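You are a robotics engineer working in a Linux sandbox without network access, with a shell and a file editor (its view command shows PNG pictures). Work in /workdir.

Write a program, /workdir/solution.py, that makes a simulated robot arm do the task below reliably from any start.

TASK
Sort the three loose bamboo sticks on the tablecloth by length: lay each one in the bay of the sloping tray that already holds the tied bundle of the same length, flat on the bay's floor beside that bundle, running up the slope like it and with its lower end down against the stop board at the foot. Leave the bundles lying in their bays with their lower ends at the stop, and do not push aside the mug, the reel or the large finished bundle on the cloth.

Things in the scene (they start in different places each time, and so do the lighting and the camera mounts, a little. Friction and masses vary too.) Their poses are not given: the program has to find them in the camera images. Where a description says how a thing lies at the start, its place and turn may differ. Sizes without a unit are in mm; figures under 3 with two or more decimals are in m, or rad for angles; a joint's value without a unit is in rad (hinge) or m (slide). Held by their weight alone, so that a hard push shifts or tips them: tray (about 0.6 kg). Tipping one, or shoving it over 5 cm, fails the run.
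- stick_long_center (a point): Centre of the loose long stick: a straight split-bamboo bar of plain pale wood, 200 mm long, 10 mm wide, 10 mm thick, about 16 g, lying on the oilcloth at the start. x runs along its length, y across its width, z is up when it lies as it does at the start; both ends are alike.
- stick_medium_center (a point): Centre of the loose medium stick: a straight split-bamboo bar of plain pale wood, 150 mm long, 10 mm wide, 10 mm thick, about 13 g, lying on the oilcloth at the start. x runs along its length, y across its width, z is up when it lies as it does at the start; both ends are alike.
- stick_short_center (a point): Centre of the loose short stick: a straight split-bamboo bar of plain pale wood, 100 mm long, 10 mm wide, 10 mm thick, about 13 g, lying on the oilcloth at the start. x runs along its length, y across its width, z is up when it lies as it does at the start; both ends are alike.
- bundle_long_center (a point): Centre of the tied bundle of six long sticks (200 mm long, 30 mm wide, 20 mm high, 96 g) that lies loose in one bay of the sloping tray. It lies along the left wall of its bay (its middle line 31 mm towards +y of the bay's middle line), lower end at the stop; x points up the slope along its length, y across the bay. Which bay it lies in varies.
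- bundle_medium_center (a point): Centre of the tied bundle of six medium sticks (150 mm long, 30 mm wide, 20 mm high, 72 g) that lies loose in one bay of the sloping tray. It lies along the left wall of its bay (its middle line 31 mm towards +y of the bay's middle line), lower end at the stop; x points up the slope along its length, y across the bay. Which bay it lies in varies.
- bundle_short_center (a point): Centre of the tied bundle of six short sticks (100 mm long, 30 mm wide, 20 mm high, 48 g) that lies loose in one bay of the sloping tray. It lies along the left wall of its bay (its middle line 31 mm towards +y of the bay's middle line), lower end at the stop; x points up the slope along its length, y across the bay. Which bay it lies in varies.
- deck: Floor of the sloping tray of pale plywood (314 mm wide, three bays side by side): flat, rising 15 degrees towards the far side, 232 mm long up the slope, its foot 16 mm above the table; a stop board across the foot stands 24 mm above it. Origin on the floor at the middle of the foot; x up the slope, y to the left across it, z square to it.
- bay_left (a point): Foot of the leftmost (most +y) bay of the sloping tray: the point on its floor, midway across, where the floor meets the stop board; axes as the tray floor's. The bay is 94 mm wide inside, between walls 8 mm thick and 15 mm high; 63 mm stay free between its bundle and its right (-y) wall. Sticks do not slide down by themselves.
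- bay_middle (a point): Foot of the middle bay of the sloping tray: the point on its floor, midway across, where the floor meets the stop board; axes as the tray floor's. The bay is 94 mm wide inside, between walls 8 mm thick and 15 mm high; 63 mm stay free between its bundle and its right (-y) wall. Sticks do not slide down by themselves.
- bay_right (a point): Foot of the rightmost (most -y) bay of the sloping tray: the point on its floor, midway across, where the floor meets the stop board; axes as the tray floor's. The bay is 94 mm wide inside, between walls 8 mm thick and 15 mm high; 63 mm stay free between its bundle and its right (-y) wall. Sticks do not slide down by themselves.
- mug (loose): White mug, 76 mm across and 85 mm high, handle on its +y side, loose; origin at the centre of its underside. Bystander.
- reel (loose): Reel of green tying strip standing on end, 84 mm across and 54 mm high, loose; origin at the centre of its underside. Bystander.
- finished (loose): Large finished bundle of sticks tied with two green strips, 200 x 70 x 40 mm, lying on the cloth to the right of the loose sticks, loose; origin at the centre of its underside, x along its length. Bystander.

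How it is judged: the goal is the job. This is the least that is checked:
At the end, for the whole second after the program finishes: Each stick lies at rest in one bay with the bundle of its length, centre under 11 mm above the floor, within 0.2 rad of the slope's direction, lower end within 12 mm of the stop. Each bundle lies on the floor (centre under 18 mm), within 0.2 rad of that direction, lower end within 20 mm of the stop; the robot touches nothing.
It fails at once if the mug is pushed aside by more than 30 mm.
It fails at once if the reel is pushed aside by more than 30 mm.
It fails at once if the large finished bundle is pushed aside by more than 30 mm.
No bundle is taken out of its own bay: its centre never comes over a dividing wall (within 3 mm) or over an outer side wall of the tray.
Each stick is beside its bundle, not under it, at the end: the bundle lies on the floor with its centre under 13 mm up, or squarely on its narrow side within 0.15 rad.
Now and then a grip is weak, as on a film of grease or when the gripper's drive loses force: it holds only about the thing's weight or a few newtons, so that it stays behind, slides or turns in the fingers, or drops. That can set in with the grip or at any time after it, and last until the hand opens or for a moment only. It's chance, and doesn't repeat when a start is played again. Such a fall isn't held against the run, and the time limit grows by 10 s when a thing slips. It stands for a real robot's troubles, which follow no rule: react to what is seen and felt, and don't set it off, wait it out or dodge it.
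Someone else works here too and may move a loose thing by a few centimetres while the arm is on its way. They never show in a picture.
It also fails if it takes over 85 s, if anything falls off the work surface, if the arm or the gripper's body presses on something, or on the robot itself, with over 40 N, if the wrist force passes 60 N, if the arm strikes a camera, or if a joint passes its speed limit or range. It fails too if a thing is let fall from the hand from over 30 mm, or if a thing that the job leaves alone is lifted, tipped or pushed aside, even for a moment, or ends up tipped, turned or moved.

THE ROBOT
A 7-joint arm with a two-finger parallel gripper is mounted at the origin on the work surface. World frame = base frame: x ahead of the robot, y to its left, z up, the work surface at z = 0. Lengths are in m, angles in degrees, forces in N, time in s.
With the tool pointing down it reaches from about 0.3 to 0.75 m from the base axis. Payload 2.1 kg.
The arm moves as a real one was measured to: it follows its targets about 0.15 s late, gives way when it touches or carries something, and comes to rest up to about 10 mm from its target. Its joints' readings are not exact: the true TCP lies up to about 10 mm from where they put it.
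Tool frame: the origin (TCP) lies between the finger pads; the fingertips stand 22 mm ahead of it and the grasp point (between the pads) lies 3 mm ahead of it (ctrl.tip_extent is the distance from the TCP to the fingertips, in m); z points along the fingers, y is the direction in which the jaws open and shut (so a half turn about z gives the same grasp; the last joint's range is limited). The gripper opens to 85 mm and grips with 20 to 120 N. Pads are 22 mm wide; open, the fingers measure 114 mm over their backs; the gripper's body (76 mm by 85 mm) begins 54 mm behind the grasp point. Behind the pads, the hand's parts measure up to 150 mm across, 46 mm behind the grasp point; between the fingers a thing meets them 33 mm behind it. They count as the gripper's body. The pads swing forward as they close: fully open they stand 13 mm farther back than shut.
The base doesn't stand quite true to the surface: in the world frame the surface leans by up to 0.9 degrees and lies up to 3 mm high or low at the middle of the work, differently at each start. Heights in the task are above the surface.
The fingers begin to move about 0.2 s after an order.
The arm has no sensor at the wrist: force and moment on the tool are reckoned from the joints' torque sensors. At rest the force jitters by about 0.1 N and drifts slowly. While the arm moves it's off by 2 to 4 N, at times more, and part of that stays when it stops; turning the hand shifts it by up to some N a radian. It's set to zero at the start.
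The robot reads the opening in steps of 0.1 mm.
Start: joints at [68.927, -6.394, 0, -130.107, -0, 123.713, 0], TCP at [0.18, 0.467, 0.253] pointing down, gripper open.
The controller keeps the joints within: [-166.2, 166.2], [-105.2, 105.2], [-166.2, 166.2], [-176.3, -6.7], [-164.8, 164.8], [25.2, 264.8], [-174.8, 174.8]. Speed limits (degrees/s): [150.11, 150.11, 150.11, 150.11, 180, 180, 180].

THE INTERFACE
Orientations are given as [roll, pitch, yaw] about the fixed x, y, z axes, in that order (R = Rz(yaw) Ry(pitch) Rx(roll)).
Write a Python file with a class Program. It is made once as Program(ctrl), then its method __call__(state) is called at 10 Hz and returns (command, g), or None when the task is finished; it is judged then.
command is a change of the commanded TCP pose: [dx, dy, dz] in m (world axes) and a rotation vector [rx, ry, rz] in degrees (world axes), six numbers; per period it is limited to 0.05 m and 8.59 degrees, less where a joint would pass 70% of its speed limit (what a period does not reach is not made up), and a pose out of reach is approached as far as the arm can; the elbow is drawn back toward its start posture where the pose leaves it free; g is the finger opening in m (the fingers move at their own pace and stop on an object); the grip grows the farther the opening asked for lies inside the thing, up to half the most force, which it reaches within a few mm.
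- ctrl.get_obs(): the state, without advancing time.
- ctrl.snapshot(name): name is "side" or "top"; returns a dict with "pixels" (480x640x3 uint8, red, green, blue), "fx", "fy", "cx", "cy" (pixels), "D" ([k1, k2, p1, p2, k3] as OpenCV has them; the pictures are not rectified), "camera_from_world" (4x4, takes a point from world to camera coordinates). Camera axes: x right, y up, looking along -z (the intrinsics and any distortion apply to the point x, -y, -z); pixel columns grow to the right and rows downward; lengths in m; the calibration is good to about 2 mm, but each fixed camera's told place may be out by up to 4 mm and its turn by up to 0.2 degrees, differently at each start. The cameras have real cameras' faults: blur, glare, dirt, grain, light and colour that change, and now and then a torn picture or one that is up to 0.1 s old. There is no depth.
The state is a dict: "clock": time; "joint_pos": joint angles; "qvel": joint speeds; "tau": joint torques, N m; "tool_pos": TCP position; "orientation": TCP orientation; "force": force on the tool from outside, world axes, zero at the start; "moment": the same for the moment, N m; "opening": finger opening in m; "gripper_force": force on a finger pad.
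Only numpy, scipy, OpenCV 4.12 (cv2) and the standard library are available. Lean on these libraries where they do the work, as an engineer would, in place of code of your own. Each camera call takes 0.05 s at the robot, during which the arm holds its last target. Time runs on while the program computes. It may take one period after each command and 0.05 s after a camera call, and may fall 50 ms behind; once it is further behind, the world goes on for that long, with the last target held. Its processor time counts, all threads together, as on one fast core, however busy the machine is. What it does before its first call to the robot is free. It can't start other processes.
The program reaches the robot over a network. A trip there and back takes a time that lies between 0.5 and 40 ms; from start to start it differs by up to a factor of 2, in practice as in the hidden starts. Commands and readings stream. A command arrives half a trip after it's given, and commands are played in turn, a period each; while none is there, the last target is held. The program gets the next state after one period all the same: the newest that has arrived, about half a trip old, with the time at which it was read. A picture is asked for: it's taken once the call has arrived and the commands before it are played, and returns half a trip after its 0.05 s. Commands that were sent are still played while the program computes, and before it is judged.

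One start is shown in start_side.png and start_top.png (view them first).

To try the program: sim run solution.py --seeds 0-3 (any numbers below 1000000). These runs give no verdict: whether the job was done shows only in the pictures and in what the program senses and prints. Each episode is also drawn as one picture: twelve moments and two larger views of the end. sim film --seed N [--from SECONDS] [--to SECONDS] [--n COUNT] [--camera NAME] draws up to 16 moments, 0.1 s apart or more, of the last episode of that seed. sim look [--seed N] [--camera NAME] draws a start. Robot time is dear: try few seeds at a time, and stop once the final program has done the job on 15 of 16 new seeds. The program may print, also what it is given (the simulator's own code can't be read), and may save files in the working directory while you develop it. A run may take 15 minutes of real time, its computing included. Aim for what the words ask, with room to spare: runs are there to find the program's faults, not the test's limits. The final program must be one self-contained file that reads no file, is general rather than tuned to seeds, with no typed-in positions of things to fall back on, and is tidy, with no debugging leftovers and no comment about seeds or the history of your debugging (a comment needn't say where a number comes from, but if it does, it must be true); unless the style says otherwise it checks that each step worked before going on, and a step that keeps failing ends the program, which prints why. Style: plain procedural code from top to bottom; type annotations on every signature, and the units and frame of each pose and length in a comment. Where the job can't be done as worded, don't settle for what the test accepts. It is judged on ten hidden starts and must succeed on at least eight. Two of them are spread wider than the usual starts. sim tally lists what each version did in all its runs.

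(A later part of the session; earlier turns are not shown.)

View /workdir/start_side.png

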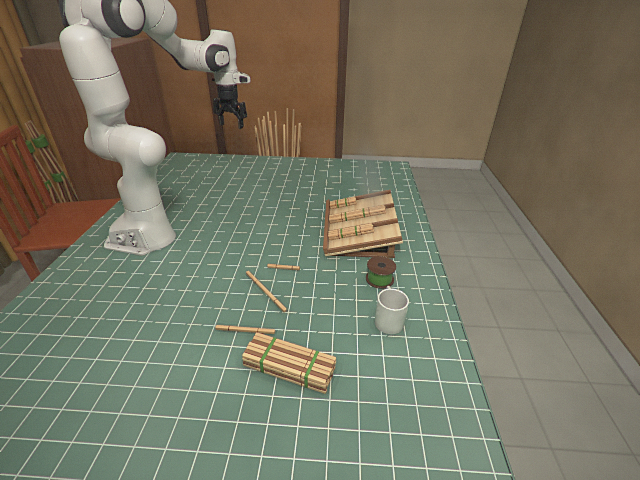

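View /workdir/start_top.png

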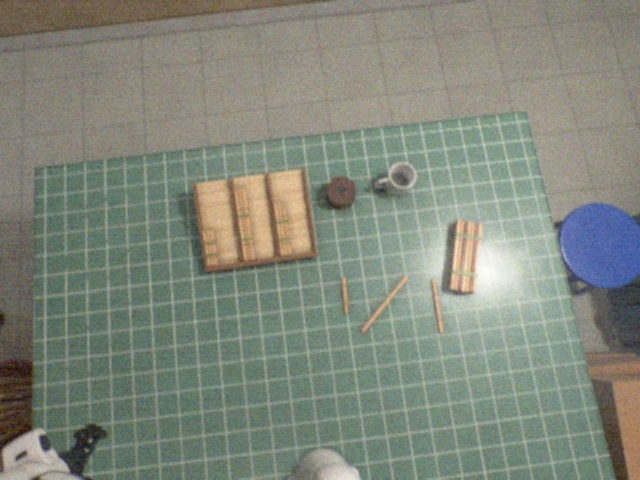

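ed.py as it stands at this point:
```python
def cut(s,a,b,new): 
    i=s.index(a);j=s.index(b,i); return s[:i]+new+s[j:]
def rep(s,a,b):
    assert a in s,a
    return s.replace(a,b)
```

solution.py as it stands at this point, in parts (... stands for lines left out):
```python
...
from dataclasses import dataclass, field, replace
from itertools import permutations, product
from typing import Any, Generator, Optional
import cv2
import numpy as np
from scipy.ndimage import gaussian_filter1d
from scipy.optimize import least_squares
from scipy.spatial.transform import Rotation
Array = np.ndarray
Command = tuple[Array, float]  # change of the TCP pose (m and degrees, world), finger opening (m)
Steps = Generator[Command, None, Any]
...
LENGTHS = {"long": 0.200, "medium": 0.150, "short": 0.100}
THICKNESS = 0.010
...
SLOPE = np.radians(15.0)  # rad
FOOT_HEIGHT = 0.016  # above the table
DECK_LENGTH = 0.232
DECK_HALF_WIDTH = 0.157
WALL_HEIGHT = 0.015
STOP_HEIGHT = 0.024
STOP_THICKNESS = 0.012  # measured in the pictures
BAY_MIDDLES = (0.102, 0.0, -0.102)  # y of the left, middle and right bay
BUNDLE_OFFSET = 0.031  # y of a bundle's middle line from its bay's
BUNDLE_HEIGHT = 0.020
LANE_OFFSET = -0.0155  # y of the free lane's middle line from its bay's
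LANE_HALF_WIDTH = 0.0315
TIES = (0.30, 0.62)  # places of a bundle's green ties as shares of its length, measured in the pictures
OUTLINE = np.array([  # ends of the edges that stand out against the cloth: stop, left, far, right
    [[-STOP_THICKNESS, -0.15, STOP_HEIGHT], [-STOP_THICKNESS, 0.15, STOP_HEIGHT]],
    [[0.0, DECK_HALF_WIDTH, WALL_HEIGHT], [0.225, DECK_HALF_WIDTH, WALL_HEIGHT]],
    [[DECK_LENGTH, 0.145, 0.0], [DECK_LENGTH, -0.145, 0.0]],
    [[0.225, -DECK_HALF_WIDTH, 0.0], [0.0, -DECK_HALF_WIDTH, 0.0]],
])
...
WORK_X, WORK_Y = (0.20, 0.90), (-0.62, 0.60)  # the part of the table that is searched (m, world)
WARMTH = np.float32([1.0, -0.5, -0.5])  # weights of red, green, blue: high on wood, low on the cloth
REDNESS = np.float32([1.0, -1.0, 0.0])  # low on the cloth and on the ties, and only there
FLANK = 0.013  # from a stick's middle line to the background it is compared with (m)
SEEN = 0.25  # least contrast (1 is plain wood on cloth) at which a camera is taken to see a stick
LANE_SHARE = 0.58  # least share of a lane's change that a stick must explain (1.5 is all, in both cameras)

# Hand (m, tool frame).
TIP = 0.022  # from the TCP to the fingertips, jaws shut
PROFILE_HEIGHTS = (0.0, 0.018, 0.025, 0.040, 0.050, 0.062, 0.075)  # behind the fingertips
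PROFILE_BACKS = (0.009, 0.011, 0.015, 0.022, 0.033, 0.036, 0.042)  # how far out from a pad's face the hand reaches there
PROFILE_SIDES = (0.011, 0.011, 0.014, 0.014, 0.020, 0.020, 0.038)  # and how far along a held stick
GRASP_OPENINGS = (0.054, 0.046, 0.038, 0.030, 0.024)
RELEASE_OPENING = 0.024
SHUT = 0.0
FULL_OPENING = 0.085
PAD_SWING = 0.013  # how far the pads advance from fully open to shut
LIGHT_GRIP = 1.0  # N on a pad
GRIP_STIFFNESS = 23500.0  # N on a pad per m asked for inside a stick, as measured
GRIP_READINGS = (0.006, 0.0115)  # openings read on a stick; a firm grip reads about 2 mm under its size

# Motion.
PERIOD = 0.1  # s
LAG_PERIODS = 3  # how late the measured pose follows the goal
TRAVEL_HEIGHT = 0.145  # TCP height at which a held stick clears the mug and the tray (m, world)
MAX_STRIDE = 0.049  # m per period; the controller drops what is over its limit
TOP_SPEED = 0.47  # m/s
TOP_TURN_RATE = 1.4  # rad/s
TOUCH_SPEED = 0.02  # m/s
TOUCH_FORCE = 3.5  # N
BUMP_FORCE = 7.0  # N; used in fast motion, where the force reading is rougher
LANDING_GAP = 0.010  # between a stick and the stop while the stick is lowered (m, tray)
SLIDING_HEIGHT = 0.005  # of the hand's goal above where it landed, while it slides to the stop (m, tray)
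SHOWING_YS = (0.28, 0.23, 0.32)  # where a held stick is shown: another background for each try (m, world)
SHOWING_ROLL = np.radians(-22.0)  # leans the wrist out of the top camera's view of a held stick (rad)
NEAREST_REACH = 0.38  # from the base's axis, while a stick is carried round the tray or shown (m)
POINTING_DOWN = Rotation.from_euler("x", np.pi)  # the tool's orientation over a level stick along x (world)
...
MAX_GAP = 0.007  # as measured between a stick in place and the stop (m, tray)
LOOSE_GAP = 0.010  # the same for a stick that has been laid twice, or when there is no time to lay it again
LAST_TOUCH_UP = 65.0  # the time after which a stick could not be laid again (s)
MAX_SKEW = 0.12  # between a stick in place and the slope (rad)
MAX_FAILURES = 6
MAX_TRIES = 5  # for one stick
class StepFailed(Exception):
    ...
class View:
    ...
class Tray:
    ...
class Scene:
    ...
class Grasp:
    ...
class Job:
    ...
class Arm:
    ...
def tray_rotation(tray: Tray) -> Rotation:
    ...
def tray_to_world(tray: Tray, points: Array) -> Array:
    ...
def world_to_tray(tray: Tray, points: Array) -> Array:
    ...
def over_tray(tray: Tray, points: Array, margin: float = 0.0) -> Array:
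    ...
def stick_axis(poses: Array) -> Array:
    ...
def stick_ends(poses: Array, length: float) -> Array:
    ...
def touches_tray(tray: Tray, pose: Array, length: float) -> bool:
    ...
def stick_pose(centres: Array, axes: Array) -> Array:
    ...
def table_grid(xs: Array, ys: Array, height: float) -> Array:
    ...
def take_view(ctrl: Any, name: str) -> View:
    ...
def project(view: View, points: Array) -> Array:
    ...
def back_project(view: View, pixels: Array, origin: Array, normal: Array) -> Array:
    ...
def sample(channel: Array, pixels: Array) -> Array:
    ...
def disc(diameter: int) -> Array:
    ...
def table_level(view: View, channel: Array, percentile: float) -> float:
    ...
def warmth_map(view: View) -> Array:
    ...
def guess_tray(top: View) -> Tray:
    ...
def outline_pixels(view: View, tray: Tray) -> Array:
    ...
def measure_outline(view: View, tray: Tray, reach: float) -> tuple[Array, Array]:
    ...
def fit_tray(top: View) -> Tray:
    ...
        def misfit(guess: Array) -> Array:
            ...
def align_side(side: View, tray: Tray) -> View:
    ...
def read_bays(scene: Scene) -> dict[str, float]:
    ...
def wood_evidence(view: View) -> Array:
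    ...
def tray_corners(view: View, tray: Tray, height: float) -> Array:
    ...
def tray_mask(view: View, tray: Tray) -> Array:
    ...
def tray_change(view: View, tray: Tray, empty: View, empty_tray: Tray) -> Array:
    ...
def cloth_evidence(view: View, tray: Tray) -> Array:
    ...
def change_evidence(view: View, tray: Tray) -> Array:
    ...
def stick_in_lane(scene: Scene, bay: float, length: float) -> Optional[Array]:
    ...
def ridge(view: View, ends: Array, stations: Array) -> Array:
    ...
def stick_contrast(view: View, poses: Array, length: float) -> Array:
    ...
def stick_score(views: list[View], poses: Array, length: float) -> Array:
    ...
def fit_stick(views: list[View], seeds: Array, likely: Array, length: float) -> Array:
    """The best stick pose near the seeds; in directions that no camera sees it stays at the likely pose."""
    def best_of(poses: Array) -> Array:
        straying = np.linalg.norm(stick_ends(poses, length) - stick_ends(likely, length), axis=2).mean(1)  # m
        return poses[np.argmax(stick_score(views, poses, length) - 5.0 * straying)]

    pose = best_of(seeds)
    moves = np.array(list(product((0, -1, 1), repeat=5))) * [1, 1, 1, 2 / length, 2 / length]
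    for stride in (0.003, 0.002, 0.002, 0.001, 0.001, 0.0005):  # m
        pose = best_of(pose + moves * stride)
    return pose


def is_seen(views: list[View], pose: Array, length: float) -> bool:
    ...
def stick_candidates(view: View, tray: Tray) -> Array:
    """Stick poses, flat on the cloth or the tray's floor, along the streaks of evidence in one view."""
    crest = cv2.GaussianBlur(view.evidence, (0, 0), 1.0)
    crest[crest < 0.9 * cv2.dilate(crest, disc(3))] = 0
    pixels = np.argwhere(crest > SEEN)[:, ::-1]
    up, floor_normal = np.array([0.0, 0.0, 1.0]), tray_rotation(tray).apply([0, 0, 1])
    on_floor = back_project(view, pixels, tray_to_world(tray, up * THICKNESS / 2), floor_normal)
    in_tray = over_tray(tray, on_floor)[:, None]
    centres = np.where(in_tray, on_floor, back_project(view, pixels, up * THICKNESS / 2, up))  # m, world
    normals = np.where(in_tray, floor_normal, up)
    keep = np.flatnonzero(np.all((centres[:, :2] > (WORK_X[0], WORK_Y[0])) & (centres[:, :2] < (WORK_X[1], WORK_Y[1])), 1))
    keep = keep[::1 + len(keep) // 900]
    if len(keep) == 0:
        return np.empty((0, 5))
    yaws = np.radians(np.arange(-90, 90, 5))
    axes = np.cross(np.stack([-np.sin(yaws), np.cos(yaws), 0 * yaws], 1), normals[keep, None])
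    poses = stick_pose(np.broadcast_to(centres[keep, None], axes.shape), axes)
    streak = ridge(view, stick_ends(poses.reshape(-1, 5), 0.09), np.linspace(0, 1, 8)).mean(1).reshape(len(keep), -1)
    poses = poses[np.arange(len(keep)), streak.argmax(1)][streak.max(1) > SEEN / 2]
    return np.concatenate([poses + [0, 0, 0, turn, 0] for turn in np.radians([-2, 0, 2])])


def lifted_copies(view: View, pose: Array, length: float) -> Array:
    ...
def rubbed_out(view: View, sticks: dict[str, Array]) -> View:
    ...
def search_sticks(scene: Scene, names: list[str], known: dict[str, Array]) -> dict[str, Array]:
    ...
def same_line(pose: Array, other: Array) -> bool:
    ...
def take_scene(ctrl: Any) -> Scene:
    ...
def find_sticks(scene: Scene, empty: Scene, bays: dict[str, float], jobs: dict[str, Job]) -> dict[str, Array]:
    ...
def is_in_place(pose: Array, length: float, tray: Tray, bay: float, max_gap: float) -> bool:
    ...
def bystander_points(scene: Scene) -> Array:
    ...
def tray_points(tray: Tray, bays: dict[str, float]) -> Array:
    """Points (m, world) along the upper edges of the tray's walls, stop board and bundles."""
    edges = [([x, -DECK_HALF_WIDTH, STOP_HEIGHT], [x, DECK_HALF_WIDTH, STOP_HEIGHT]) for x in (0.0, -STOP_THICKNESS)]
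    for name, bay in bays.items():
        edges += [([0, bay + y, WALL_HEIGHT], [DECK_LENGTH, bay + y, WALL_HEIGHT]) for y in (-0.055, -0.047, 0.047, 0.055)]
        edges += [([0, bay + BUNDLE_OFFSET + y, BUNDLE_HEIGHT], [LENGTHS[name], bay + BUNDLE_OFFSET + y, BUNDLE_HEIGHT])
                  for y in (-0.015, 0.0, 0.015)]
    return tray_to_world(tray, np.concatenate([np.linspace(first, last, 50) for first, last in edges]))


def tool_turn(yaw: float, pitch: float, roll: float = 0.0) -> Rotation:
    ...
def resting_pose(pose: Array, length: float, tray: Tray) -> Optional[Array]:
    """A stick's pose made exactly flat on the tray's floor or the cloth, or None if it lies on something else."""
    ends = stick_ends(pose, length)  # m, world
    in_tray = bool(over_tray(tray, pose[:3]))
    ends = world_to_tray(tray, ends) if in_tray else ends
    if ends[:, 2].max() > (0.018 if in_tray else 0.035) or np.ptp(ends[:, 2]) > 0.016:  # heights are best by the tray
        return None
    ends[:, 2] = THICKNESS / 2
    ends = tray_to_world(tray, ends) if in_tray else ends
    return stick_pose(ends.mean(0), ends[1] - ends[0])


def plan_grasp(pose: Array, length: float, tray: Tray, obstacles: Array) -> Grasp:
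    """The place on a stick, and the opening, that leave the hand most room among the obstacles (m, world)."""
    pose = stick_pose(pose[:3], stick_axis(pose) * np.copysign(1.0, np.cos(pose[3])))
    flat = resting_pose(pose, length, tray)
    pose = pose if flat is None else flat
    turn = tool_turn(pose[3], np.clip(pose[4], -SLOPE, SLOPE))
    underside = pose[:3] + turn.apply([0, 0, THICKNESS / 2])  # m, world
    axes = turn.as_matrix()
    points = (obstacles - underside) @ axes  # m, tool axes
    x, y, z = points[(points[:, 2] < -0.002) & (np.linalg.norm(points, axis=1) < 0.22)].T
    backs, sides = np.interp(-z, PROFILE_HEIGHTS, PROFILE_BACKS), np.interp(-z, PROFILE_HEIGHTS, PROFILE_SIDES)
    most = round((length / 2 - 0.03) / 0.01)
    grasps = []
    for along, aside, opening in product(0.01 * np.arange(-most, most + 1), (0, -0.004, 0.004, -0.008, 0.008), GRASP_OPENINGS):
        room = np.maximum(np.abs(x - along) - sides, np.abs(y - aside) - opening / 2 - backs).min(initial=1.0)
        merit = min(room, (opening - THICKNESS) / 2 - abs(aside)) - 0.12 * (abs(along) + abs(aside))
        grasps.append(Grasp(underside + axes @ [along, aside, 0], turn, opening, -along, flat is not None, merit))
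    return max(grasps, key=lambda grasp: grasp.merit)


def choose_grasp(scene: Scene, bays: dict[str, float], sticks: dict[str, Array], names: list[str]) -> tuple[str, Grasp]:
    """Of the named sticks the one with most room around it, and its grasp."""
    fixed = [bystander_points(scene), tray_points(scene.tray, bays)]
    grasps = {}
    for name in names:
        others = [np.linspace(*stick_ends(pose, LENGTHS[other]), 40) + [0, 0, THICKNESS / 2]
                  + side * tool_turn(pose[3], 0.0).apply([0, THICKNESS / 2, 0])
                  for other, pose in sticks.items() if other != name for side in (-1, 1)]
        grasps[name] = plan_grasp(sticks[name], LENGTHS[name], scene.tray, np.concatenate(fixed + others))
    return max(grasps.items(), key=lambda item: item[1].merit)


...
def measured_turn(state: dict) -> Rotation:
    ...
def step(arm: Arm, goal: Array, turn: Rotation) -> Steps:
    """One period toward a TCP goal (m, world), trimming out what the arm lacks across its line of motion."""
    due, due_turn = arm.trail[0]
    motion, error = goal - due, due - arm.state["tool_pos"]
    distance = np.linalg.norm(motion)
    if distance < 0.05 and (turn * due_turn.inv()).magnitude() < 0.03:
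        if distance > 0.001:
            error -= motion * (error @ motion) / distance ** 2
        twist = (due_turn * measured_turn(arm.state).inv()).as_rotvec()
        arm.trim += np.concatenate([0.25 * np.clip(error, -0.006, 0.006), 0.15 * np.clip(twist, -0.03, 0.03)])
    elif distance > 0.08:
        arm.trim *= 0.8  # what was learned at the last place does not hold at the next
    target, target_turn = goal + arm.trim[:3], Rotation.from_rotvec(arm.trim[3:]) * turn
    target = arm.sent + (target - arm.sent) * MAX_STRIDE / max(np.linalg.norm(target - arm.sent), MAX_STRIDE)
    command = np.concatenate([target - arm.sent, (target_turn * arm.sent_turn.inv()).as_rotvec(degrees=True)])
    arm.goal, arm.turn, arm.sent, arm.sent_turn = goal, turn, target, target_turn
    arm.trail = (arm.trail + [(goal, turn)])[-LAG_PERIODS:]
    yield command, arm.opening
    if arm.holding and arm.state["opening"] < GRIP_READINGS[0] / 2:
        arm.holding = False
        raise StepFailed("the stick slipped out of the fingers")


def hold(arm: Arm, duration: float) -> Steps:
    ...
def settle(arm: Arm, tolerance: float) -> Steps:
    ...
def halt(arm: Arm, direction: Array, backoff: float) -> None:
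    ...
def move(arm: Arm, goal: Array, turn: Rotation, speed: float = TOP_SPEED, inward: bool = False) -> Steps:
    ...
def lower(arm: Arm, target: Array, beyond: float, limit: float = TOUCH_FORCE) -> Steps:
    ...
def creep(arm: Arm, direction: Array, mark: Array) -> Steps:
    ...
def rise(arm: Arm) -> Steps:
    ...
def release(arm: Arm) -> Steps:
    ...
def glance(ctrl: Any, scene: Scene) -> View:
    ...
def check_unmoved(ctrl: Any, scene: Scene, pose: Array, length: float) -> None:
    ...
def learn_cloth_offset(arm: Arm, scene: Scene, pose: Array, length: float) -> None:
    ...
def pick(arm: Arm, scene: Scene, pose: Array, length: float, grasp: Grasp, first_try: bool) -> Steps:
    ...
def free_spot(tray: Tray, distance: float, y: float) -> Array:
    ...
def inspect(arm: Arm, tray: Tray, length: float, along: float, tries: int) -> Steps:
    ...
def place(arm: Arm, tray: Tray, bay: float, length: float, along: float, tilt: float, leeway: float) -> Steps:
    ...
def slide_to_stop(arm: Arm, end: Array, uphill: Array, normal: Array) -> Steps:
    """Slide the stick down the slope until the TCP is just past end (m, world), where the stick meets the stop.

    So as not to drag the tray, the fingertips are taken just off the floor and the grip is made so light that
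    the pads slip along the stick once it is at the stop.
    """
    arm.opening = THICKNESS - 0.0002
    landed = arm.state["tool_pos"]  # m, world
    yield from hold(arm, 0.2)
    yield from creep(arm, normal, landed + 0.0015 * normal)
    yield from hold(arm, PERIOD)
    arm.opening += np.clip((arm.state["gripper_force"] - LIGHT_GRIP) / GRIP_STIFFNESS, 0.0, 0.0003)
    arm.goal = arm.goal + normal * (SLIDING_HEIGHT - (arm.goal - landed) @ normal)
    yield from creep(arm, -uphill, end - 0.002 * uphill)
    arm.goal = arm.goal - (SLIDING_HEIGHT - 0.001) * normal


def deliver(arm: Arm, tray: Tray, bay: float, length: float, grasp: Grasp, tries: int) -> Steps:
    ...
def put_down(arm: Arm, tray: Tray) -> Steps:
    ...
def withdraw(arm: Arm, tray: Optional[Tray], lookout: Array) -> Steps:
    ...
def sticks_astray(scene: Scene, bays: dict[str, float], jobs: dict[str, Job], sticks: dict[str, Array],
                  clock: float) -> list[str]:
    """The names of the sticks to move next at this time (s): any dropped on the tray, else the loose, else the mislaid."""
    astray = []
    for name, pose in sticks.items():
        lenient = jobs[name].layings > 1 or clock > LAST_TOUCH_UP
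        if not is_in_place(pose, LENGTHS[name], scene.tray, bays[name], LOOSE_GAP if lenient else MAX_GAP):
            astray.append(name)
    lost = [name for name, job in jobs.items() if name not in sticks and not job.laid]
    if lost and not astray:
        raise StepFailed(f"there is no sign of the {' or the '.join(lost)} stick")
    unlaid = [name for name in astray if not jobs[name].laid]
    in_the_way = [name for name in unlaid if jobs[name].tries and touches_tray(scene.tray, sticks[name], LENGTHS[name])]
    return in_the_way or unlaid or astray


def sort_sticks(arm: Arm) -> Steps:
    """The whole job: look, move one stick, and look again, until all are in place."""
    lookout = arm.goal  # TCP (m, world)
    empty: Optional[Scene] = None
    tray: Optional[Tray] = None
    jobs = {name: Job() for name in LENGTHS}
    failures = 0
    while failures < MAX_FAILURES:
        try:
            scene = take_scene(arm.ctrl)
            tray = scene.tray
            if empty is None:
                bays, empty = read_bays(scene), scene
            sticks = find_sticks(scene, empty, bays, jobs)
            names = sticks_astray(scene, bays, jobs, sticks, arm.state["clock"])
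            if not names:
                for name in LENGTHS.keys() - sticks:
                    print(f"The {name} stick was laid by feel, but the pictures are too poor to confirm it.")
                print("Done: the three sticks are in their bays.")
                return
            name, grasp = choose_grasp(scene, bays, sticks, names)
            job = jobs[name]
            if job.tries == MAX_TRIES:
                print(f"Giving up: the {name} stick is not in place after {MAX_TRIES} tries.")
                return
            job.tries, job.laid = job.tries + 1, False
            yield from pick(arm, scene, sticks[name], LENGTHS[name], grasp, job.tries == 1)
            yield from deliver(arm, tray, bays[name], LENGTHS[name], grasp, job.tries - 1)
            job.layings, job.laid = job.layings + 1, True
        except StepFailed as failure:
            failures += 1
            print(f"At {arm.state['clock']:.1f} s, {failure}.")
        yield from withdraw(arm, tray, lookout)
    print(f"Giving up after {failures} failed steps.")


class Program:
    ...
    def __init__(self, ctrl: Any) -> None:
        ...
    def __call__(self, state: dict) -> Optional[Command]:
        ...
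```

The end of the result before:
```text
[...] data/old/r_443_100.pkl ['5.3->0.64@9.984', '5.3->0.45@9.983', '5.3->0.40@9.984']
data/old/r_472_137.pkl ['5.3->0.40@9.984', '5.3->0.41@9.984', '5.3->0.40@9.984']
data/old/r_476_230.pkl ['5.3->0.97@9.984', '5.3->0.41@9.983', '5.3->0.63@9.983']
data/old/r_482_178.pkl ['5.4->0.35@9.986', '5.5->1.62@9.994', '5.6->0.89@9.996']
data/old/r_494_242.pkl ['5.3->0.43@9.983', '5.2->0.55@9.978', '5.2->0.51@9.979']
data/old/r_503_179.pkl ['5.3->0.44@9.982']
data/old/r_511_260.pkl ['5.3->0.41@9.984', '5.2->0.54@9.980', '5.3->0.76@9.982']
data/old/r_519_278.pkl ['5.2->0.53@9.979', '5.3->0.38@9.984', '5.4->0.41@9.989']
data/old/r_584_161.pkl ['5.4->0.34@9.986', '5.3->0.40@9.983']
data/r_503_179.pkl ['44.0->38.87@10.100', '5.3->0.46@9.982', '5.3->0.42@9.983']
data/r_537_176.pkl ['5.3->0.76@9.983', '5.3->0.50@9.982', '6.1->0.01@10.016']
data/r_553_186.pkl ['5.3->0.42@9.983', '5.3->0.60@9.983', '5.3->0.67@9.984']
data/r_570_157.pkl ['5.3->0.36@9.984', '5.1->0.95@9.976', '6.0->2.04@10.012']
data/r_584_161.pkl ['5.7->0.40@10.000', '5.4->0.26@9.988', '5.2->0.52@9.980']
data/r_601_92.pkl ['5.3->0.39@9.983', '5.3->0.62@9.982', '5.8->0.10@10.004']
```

```bash
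cd /workdir && python3 - <<'E'
from ed import *
s=open('solution.py').read()
s=cut(s,"LIGHT_GRIP = 1.0","GRIP_READINGS","LIGHT_OPENING = THICKNESS - 0.000025  # presses a pad on a stick with under 1 N\n")
s=rep(s,"    arm.opening = THICKNESS - 0.0002\n","    arm.opening = LIGHT_OPENING\n")
s=rep(s,"    arm.opening += np.clip((arm.state[\"gripper_force\"] - LIGHT_GRIP) / GRIP_STIFFNESS, 0.0, 0.0003)\n","")
s=rep(s,'''                for name in LENGTHS.keys() - sticks:
                    print(f"The {name} stick was laid by feel, but the pictures are too poor to confirm it.")
                print("Done: the three sticks are in their bays.")
''','''                report(tray, sticks)
''')
s=rep(s,'def sort_sticks(','''def report(tray: Tray, sticks: dict[str, Array]) -> None:
    """Print how the finished job looks, given the poses of the sticks that can be seen."""
    for name, length in LENGTHS.items():
        if name in sticks:
            gap = max(world_to_tray(tray, stick_ends(sticks[name], length))[:, 0].min(), 0.0)  # m, tray
            print(f"The {name} stick is in its bay, {gap * 1000:.0f} mm from the stop.")
        else:
            print(f"The {name} stick was laid by feel, but the pictures are too poor to confirm it.")


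def sort_sticks(''')
s=rep(s,"PROFILE_BACKS = (0.009, 0.011, 0.015, 0.022, 0.033, 0.036, 0.042)  # how far out from a pad's face the hand reaches there","PROFILE_BACKS = (0.009, 0.011, 0.015, 0.022, 0.033, 0.036, 0.042)  # the hand's reach there, out from a pad's face")
s=rep(s,"# and how far along a held stick","# and along a held stick")
s=rep(s,"""    keep = np.flatnonzero(np.all((centres[:, :2] > (WORK_X[0], WORK_Y[0])) & (centres[:, :2] < (WORK_X[1], WORK_Y[1])), 1))
""","""    low, high = np.transpose([WORK_X, WORK_Y])
    keep = np.flatnonzero(np.all((centres[:, :2] > low) & (centres[:, :2] < high), 1))
""")
s=cut(s,"        edges += [([0, bay + y, WALL_HEIGHT]","    return tray_to_world(tray, np.concatenate","""        for y in bay + np.array([-0.055, -0.047, 0.047, 0.055]):  # m, tray: both faces of both walls
            edges.append(([0, y, WALL_HEIGHT], [DECK_LENGTH, y, WALL_HEIGHT]))
        for y in bay + BUNDLE_OFFSET + np.array([-0.015, 0.0, 0.015]):  # m, tray: across the bundle
            edges.append(([0, y, BUNDLE_HEIGHT], [LENGTHS[name], y, BUNDLE_HEIGHT]))
""")
s=rep(s,"""    grasps = []
    for along, aside, opening in product(0.01 * np.arange(-most, most + 1), (0, -0.004, 0.004, -0.008, 0.008), GRASP_OPENINGS):
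""","""    alongs, asides = 0.01 * np.arange(-most, most + 1), (0, -0.004, 0.004, -0.008, 0.008)  # m, tool
    grasps = []
    for along, aside, opening in product(alongs, asides, GRASP_OPENINGS):
""")
s=rep(s,"def choose_grasp(scene: Scene, bays: dict[str, float], sticks: dict[str, Array], names: list[str]) -> tuple[str, Grasp]:","def choose_grasp(scene: Scene, bays: dict[str, float], sticks: dict[str, Array],\n                 names: list[str]) -> tuple[str, Grasp]:")
s=rep(s,'"""The names of the sticks to move next at this time (s): any dropped on the tray, else the loose, else the mislaid."""','"""The sticks to move next at this time (s): any dropped on the tray, else the loose, else the mislaid."""')
s=rep(s,"    if ends[:, 2].max() > (0.018 if in_tray else 0.035) or np.ptp(ends[:, 2]) > 0.016:  # heights are best by the tray\n","    highest = 0.018 if in_tray else 0.035  # m above the floor or the cloth; heights are rougher away from the tray\n    if ends[:, 2].max() > highest or np.ptp(ends[:, 2]) > 0.016:\n")
s=rep(s,'''        def best''','''        def best''') if False else s
s=rep(s,'''    def best_of(poses: Array) -> Array:
''','''    def best_of(poses: Array) -> Array:
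        """The stick pose with the best score, less a charge for straying from the likely one."""
''')
s=rep(s,"Frames:\n","Steps that move the arm are generators: each yields one command per period and raises StepFailed\nif its check fails.\n\nFrames:\n") if False else s
s=rep(s,"in place.\n\nLengths are","in place. A step that moves the arm is a generator that yields one command each period, and raises\nStepFailed if its check fails.\n\nLengths are")
open('solution.py','w').write(s)
E
awk 'length>120{print FILENAME": "FNR": "length}' solution.py
python3 - <<'E'
import ast,re
src=open('/workdir/solution.py').read();t=ast.parse(src)
for n in ast.walk(t):
    if isinstance(n,ast.FunctionDef):
        if n.returns is None or any(a.annotation is None and a.arg!='self' for a in n.args.args): print('annot',n.name)
        body=ast.unparse(ast.Module(n.body,[]))
        for a in n.args.args:
            if not re.search(r'\b'+a.arg+r'\b',body): print('unused arg',n.name,a.arg)
for w in set(re.findall(r'^(?:def |class )?([A-Za-z_]+)',src,re.M)):
    if len(re.findall(r'\b'+w+r'\b',src))<2: print('once',w)
E
grep -n -i 'seed' solution.py; cp solution.py final_candidate.py; sim run solution.py --seeds 200-203
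```

```text
once Each
once Program
once Lengths
once Frames
487:def fit_stick(views: list[View], seeds: Array, likely: Array, length: float) -> Array:
488:    """The best stick pose near the seeds; in directions that no camera sees it stays at the likely pose."""
494:    pose = best_of(seeds)
seed 200: ran (59.4 s, 1.41 s of it while the program computed)
  peaks (forces smoothed over 0.04 s; joint_speed as a share of its limit): {'wrist_N': 11.06, 'joint_speed': 0.55}
  printed:
    The long stick is in its bay, 0 mm from the stop.
    The medium stick is in its bay, 0 mm from the stop.
    The short stick is in its bay, 1 mm from the stop.
seed 201: ran (58.06 s, 1.23 s of it while the program computed)
  peaks (forces smoothed over 0.04 s; joint_speed as a share of its limit): {'wrist_N': 16.45, 'joint_speed': 0.41}
  printed:
    The long stick is in its bay, 1 mm from the stop.
    The medium stick is in its bay, 0 mm from the stop.
    The short stick is in its bay, 0 mm from the stop.
seed 202: ran (57.22 s, 1.53 s of it while the program computed)
  peaks (forces smoothed over 0.04 s; joint_speed as a share of its limit): {'wrist_N': 13.82, 'joint_speed': 0.56}
  printed:
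    The long stick is in its bay, 0 mm from the stop.
    The medium stick is in its bay, 0 mm from the stop.
    The short stick is in its bay, 0 mm from the stop.
seed 203: ran (64.74 s, 1.31 s of it while the program computed)
  peaks (forces smoothed over 0.04 s; joint_speed as a share of its limit): {'wrist_N': 19.66, 'joint_speed': 0.55}; upsets: ['stick_long was moved 23 mm at 2.6 s']
  printed:
    At 3.3 s, the stick has been moved.
    The long stick is in its bay, 1 mm from the stop.
    The medium stick is in its bay, 0 mm from the stop.
    The short stick is in its bay, 1 mm from the stop.
seed 200 drawn, picture: /workdir/pics/film_81_200.png
seed 201 drawn, picture: /workdir/pics/film_81_201.png
seed 202 drawn, picture: /workdir/pics/film_81_202.png
seed 203 drawn, picture: /workdir/pics/film_81_203.png
4 run
```

```bash
cd /workdir && cat > ends.py <<'E'
import cv2,sys,glob,numpy as np
ims=[]
for s in sys.argv[1:]:
    im=cv2.imread(sorted(glob.glob(f'pics/film_*_{s}.png'))[-1])
    top=cv2.resize(im[790:990,110:490],None,fx=1.6,fy=1.6,interpolation=cv2.INTER_CUBIC)
    side=cv2.resize(im[830:930,835:1005],(544,320),interpolation=cv2.INTER_CUBIC)
    r=np.hstack([top,side]);cv2.putText(r,s,(4,20),0,.7,(0,0,255),2);ims.append(r)
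cv2.imwrite('o.png',np.vstack(ims))
E
python3 ends.py 200 201 202 203; sed -n 487,497p solution.py
```

View /workdir/o.png

```text
def fit_stick(views: list[View], seeds: Array, likely: Array, length: float) -> Array:
    """The best stick pose near the seeds; in directions that no camera sees it stays at the likely pose."""
    def best_of(poses: Array) -> Array:
        """The stick pose with the best score, less a charge for straying from the likely one."""
        straying = np.linalg.norm(stick_ends(poses, length) - stick_ends(likely, length), axis=2).mean(1)  # m
        return poses[np.argmax(stick_score(views, poses, length) - 5.0 * straying)]

    pose = best_of(seeds)
    moves = np.array(list(product((0, -1, 1), repeat=5))) * [1, 1, 1, 2 / length, 2 / length]
    for stride in (0.003, 0.002, 0.002, 0.001, 0.001, 0.0005):  # m
        pose = best_of(pose + moves * stride)
```

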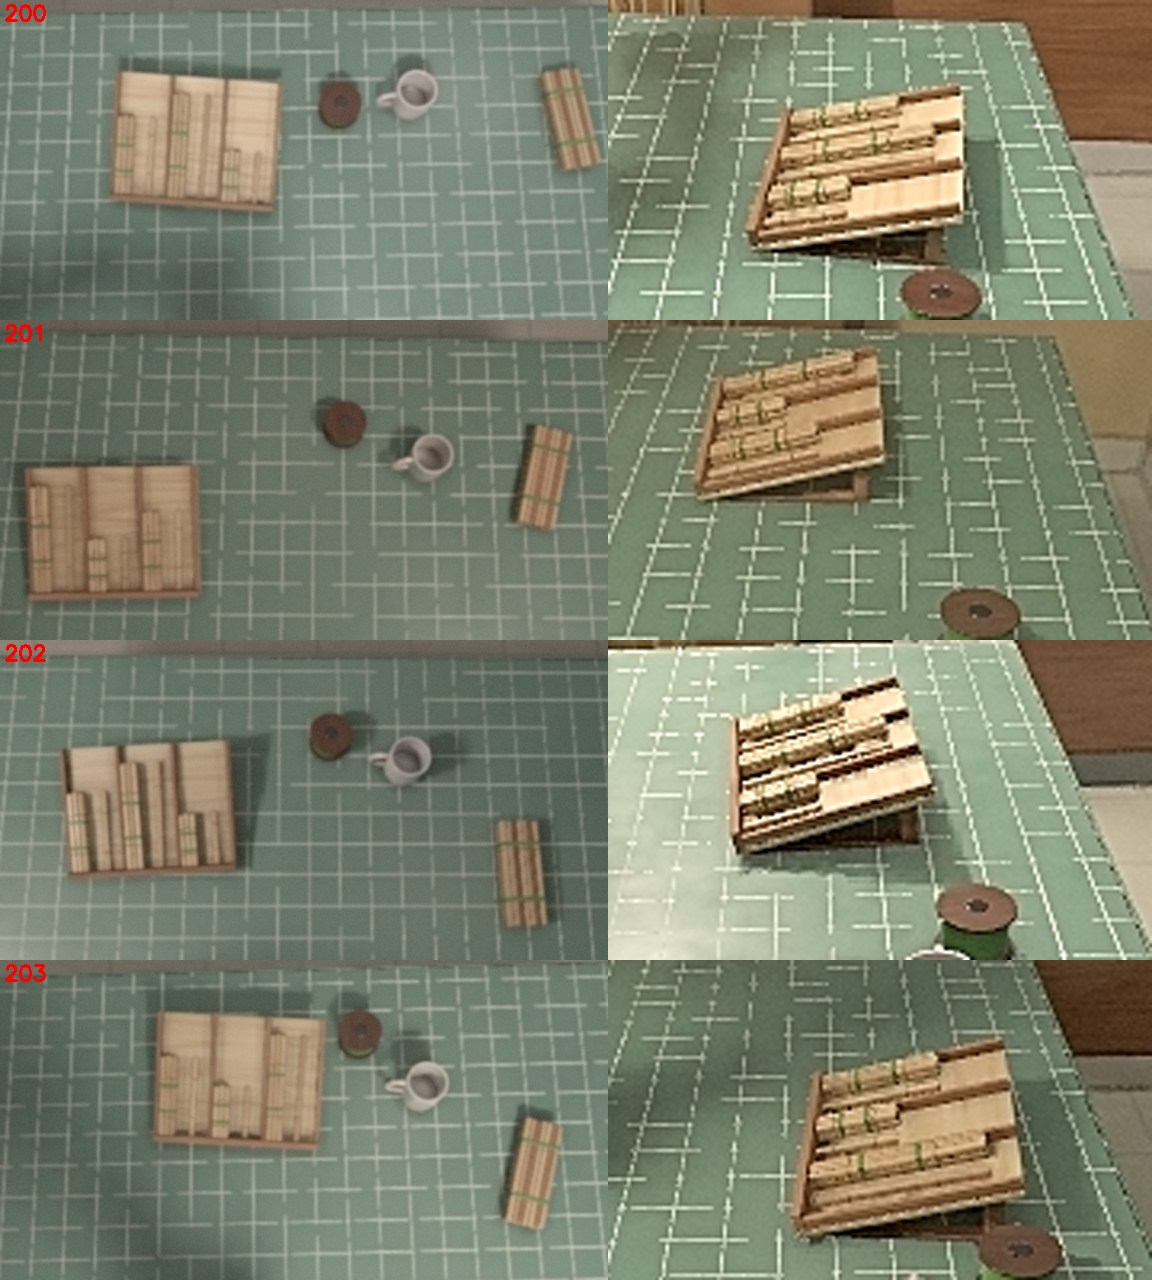

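```bash
cd /workdir && sed -i 's/\bseeds\b/guesses/g' solution.py && diff solution.py final_candidate.py; sim run solution.py --seeds 204-209; python3 ends.py 204 205 206 207 208 209
```

View /workdir/o.png

```text
487,488c487,488
< def fit_stick(views: list[View], guesses: Array, likely: Array, length: float) -> Array:
<     """The best stick pose near the guesses; in directions that no camera sees it stays at the likely pose."""
---
> def fit_stick(views: list[View], seeds: Array, likely: Array, length: float) -> Array:
>     """The best stick pose near the seeds; in directions that no camera sees it stays at the likely pose."""
494c494
<     pose = best_of(guesses)
---
>     pose = best_of(seeds)
seed 204: ran (57.99 s, 1.33 s of it while the program computed)
  peaks (forces smoothed over 0.04 s; joint_speed as a share of its limit): {'wrist_N': 18.75, 'joint_speed': 0.53}
  printed:
    The long stick is in its bay, 0 mm from the stop.
    The medium stick is in its bay, 0 mm from the stop.
    The short stick is in its bay, 0 mm from the stop.
seed 205: ran (55.5 s, 1.5 s of it while the program computed)
  peaks (forces smoothed over 0.04 s; joint_speed as a share of its limit): {'wrist_N': 15.47, 'joint_speed': 0.52}; upsets: ['stick_long was moved 21 mm at 1.9 s']
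  printed:
    The long stick is in its bay, 1 mm from the stop.
    The medium stick is in its bay, 1 mm from the stop.
    The short stick is in its bay, 0 mm from the stop.
seed 206: ran (64.91 s, 2.05 s of it while the program computed)
  peaks (forces smoothed over 0.04 s; joint_speed as a share of its limit): {'wrist_N': 17.51, 'joint_speed': 0.52}; upsets: ['stick_long was moved 22 mm at 22.2 s']
  printed:
    At 22.9 s, the stick has been moved.
    The long stick is in its bay, 0 mm from the stop.
    The medium stick is in its bay, 1 mm from the stop.
    The short stick is in its bay, 1 mm from the stop.
seed 207: ran (56.86 s, 1.29 s of it while the program computed)
  peaks (forces smoothed over 0.04 s; joint_speed as a share of its limit): {'wrist_N': 23.41, 'joint_speed': 0.5}; upsets: ['stick_long was moved 16 mm at 2.4 s']
  printed:
    The long stick is in its bay, 0 mm from the stop.
    The medium stick is in its bay, 0 mm from the stop.
    The short stick is in its bay, 1 mm from the stop.
seed 208: ran (58.38 s, 1.52 s of it while the program computed)
  peaks (forces smoothed over 0.04 s; joint_speed as a share of its limit): {'wrist_N': 16.28, 'joint_speed': 0.58}
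  printed:
    The long stick is in its bay, 0 mm from the stop.
    The medium stick is in its bay, 0 mm from the stop.
    The short stick is in its bay, 2 mm from the stop.
seed 209: ran (57.03 s, 1.63 s of it while the program computed)
  peaks (forces smoothed over 0.04 s; joint_speed as a share of its limit): {'wrist_N': 16.93, 'joint_speed': 0.51}
  printed:
    The long stick is in its bay, 0 mm from the stop.
    The medium stick is in its bay, 0 mm from the stop.
    The short stick is in its bay, 0 mm from the stop.
seed 204 drawn, picture: /workdir/pics/film_87_204.png
seed 205 drawn, picture: /workdir/pics/film_87_205.png
seed 206 drawn, picture: /workdir/pics/film_87_206.png
seed 207 drawn, picture: /workdir/pics/film_87_207.png
seed 208 drawn, picture: /workdir/pics/film_87_208.png
seed 209 drawn, picture: /workdir/pics/film_87_209.png
6 run
```

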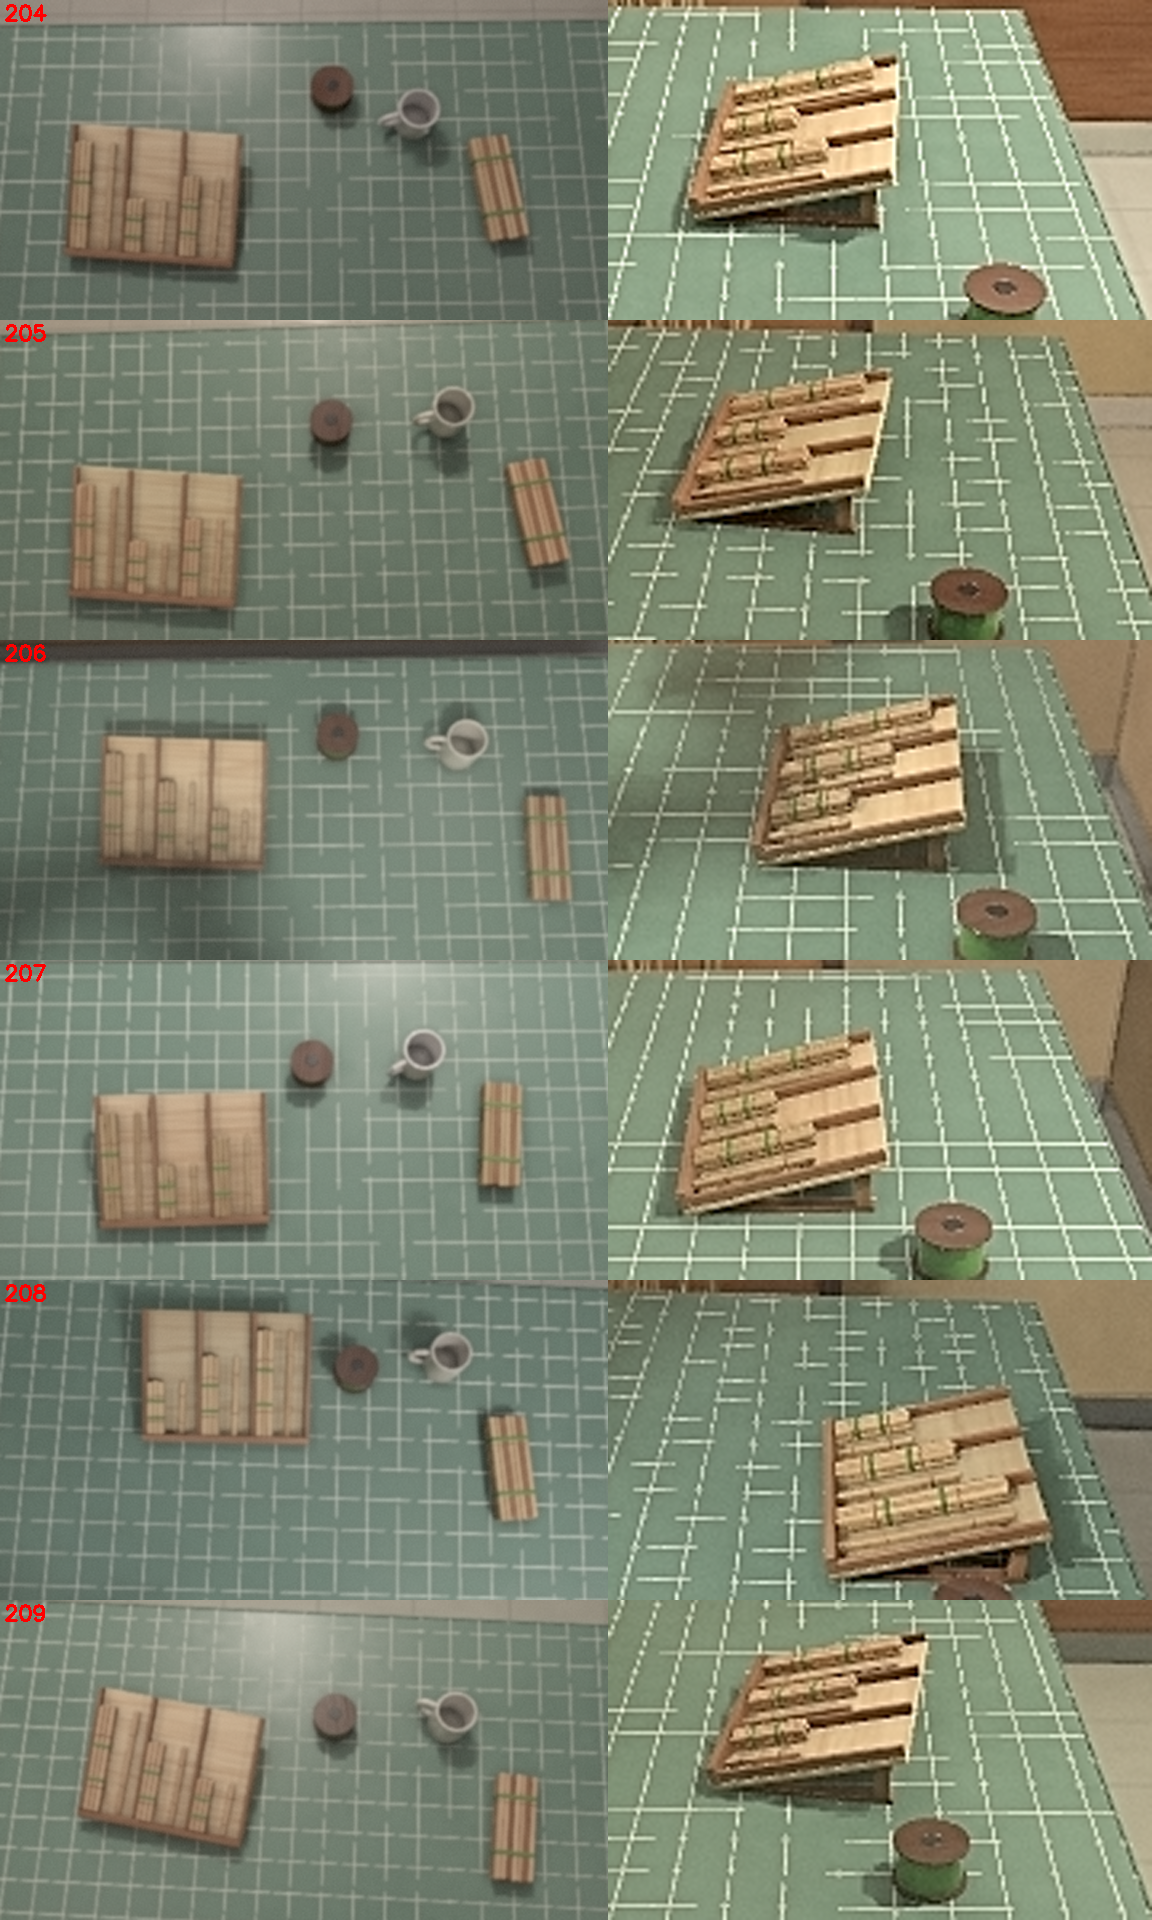

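```bash
cd /workdir && sim run solution.py --seeds 210-215; python3 ends.py 210 211 212 213 214 215; sim tally | tail -6
```

View /workdir/o.png

```text
seed 210: ran (60.78 s, 1.97 s of it while the program computed)
  peaks (forces smoothed over 0.04 s; joint_speed as a share of its limit): {'wrist_N': 15.38, 'joint_speed': 0.5}; upsets: ['stick_long was moved 23 mm at 2.4 s']
  printed:
    At 3.1 s, the stick has been moved.
    The long stick is in its bay, 0 mm from the stop.
    The medium stick is in its bay, 0 mm from the stop.
    The short stick is in its bay, 0 mm from the stop.
seed 211: ran (63.94 s, 2.01 s of it while the program computed)
  peaks (forces smoothed over 0.04 s; joint_speed as a share of its limit): {'wrist_N': 10.28, 'joint_speed': 0.51}; upsets: ['stick_long was moved 22 mm at 2.8 s']
  printed:
    At 3.5 s, the stick has been moved.
    The long stick is in its bay, 0 mm from the stop.
    The medium stick is in its bay, 1 mm from the stop.
    The short stick is in its bay, 0 mm from the stop.
seed 212: ran (57.34 s, 1.87 s of it while the program computed)
  peaks (forces smoothed over 0.04 s; joint_speed as a share of its limit): {'wrist_N': 12.05, 'joint_speed': 0.52}
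  printed:
    The long stick is in its bay, 0 mm from the stop.
    The medium stick is in its bay, 0 mm from the stop.
    The short stick is in its bay, 0 mm from the stop.
seed 213: ran (56.12 s, 1.61 s of it while the program computed)
  peaks (forces smoothed over 0.04 s; joint_speed as a share of its limit): {'wrist_N': 16.18, 'joint_speed': 0.54}
  printed:
    The long stick is in its bay, 0 mm from the stop.
    The medium stick is in its bay, 0 mm from the stop.
    The short stick is in its bay, 0 mm from the stop.
seed 214: ran (63.36 s, 1.4 s of it while the program computed)
  peaks (forces smoothed over 0.04 s; joint_speed as a share of its limit): {'wrist_N': 11.94, 'joint_speed': 0.53}; upsets: ['stick_long was moved 24 mm at 2.4 s']
  printed:
    At 3.2 s, the stick has been moved.
    The long stick is in its bay, 0 mm from the stop.
    The medium stick is in its bay, 0 mm from the stop.
    The short stick is in its bay, 0 mm from the stop.
seed 215: ran (64.01 s, 1.64 s of it while the program computed)
  peaks (forces smoothed over 0.04 s; joint_speed as a share of its limit): {'wrist_N': 16.96, 'joint_speed': 0.57}; upsets: ['stick_long was moved 25 mm at 1.9 s']
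  printed:
    At 2.8 s, the stick has been moved.
    The long stick is in its bay, 0 mm from the stop.
    The medium stick is in its bay, 0 mm from the stop.
    The short stick is in its bay, 0 mm from the stop.
seed 210 drawn, picture: /workdir/pics/film_93_210.png
seed 211 drawn, picture: /workdir/pics/film_93_211.png
seed 212 drawn, picture: /workdir/pics/film_93_212.png
seed 213 drawn, picture: /workdir/pics/film_93_213.png
seed 214 drawn, picture: /workdir/pics/film_93_214.png
seed 215 drawn, picture: /workdir/pics/film_93_215.png
6 run
version 8, dev.py: 4 runs, on seeds 0-3; peak wrist force 17 N, highest fall 2 mm, largest shift of a thing to be left alone 0 mm
version 9, grab.py: 40 runs, on seeds 100-139; peak wrist force 0 N, highest fall 0 mm, largest shift of a thing to be left alone 0 mm
version 10, dev.py: 4 runs, on seeds 116,132,138-139; peak wrist force 17 N, highest fall 2 mm, largest shift of a thing to be left alone 0 mm
version 11, dev.py: 2 runs, on seeds 1-2; peak wrist force 17 N, highest fall 2 mm, largest shift of a thing to be left alone 0 mm
version 12, solution.py: 4 runs, on seeds 200-203; peak wrist force 20 N, highest fall 3 mm, largest shift of a thing to be left alone 0 mm
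version 13, solution.py as it stands: 12 runs, on seeds 204-215; peak wrist force 23 N, highest fall 2 mm, largest shift of a thing to be left alone 0 mm
```

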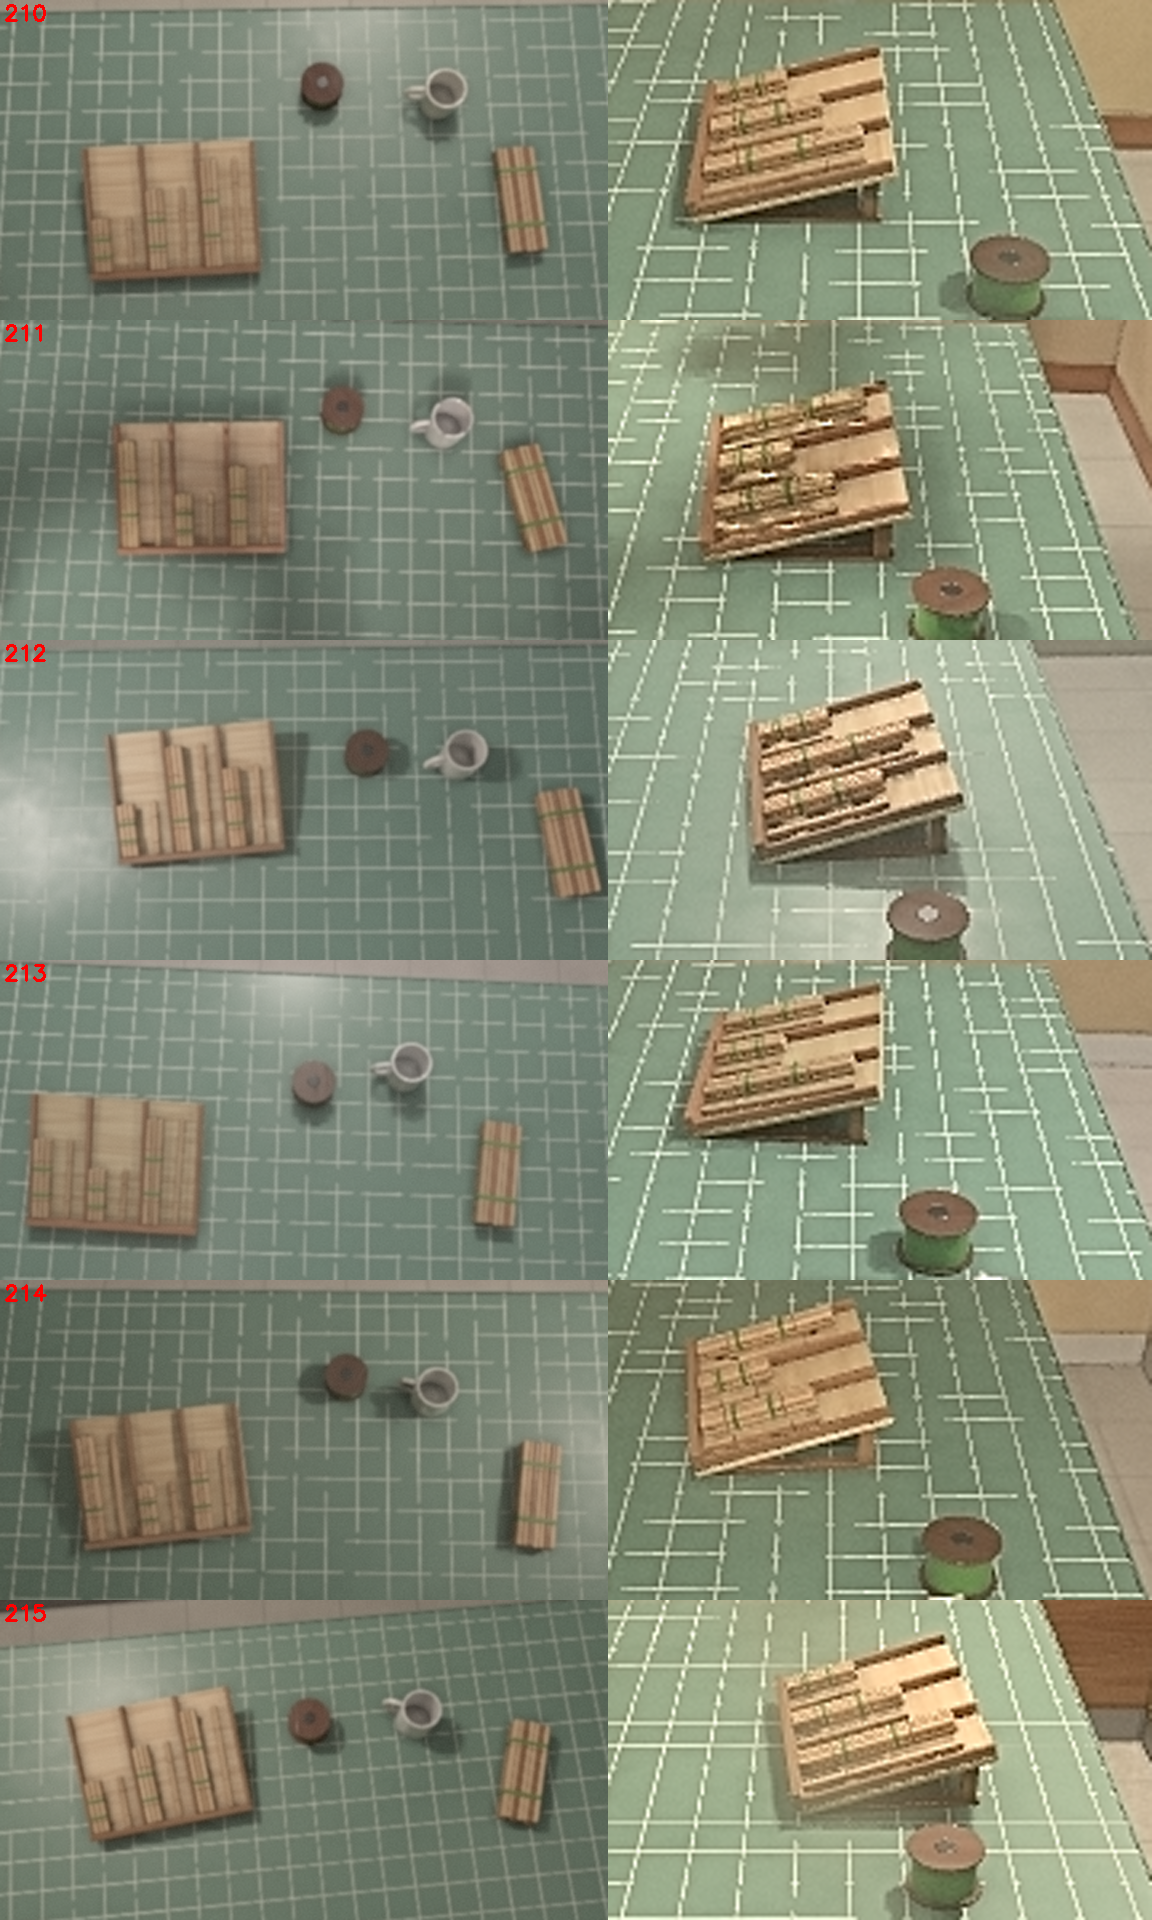

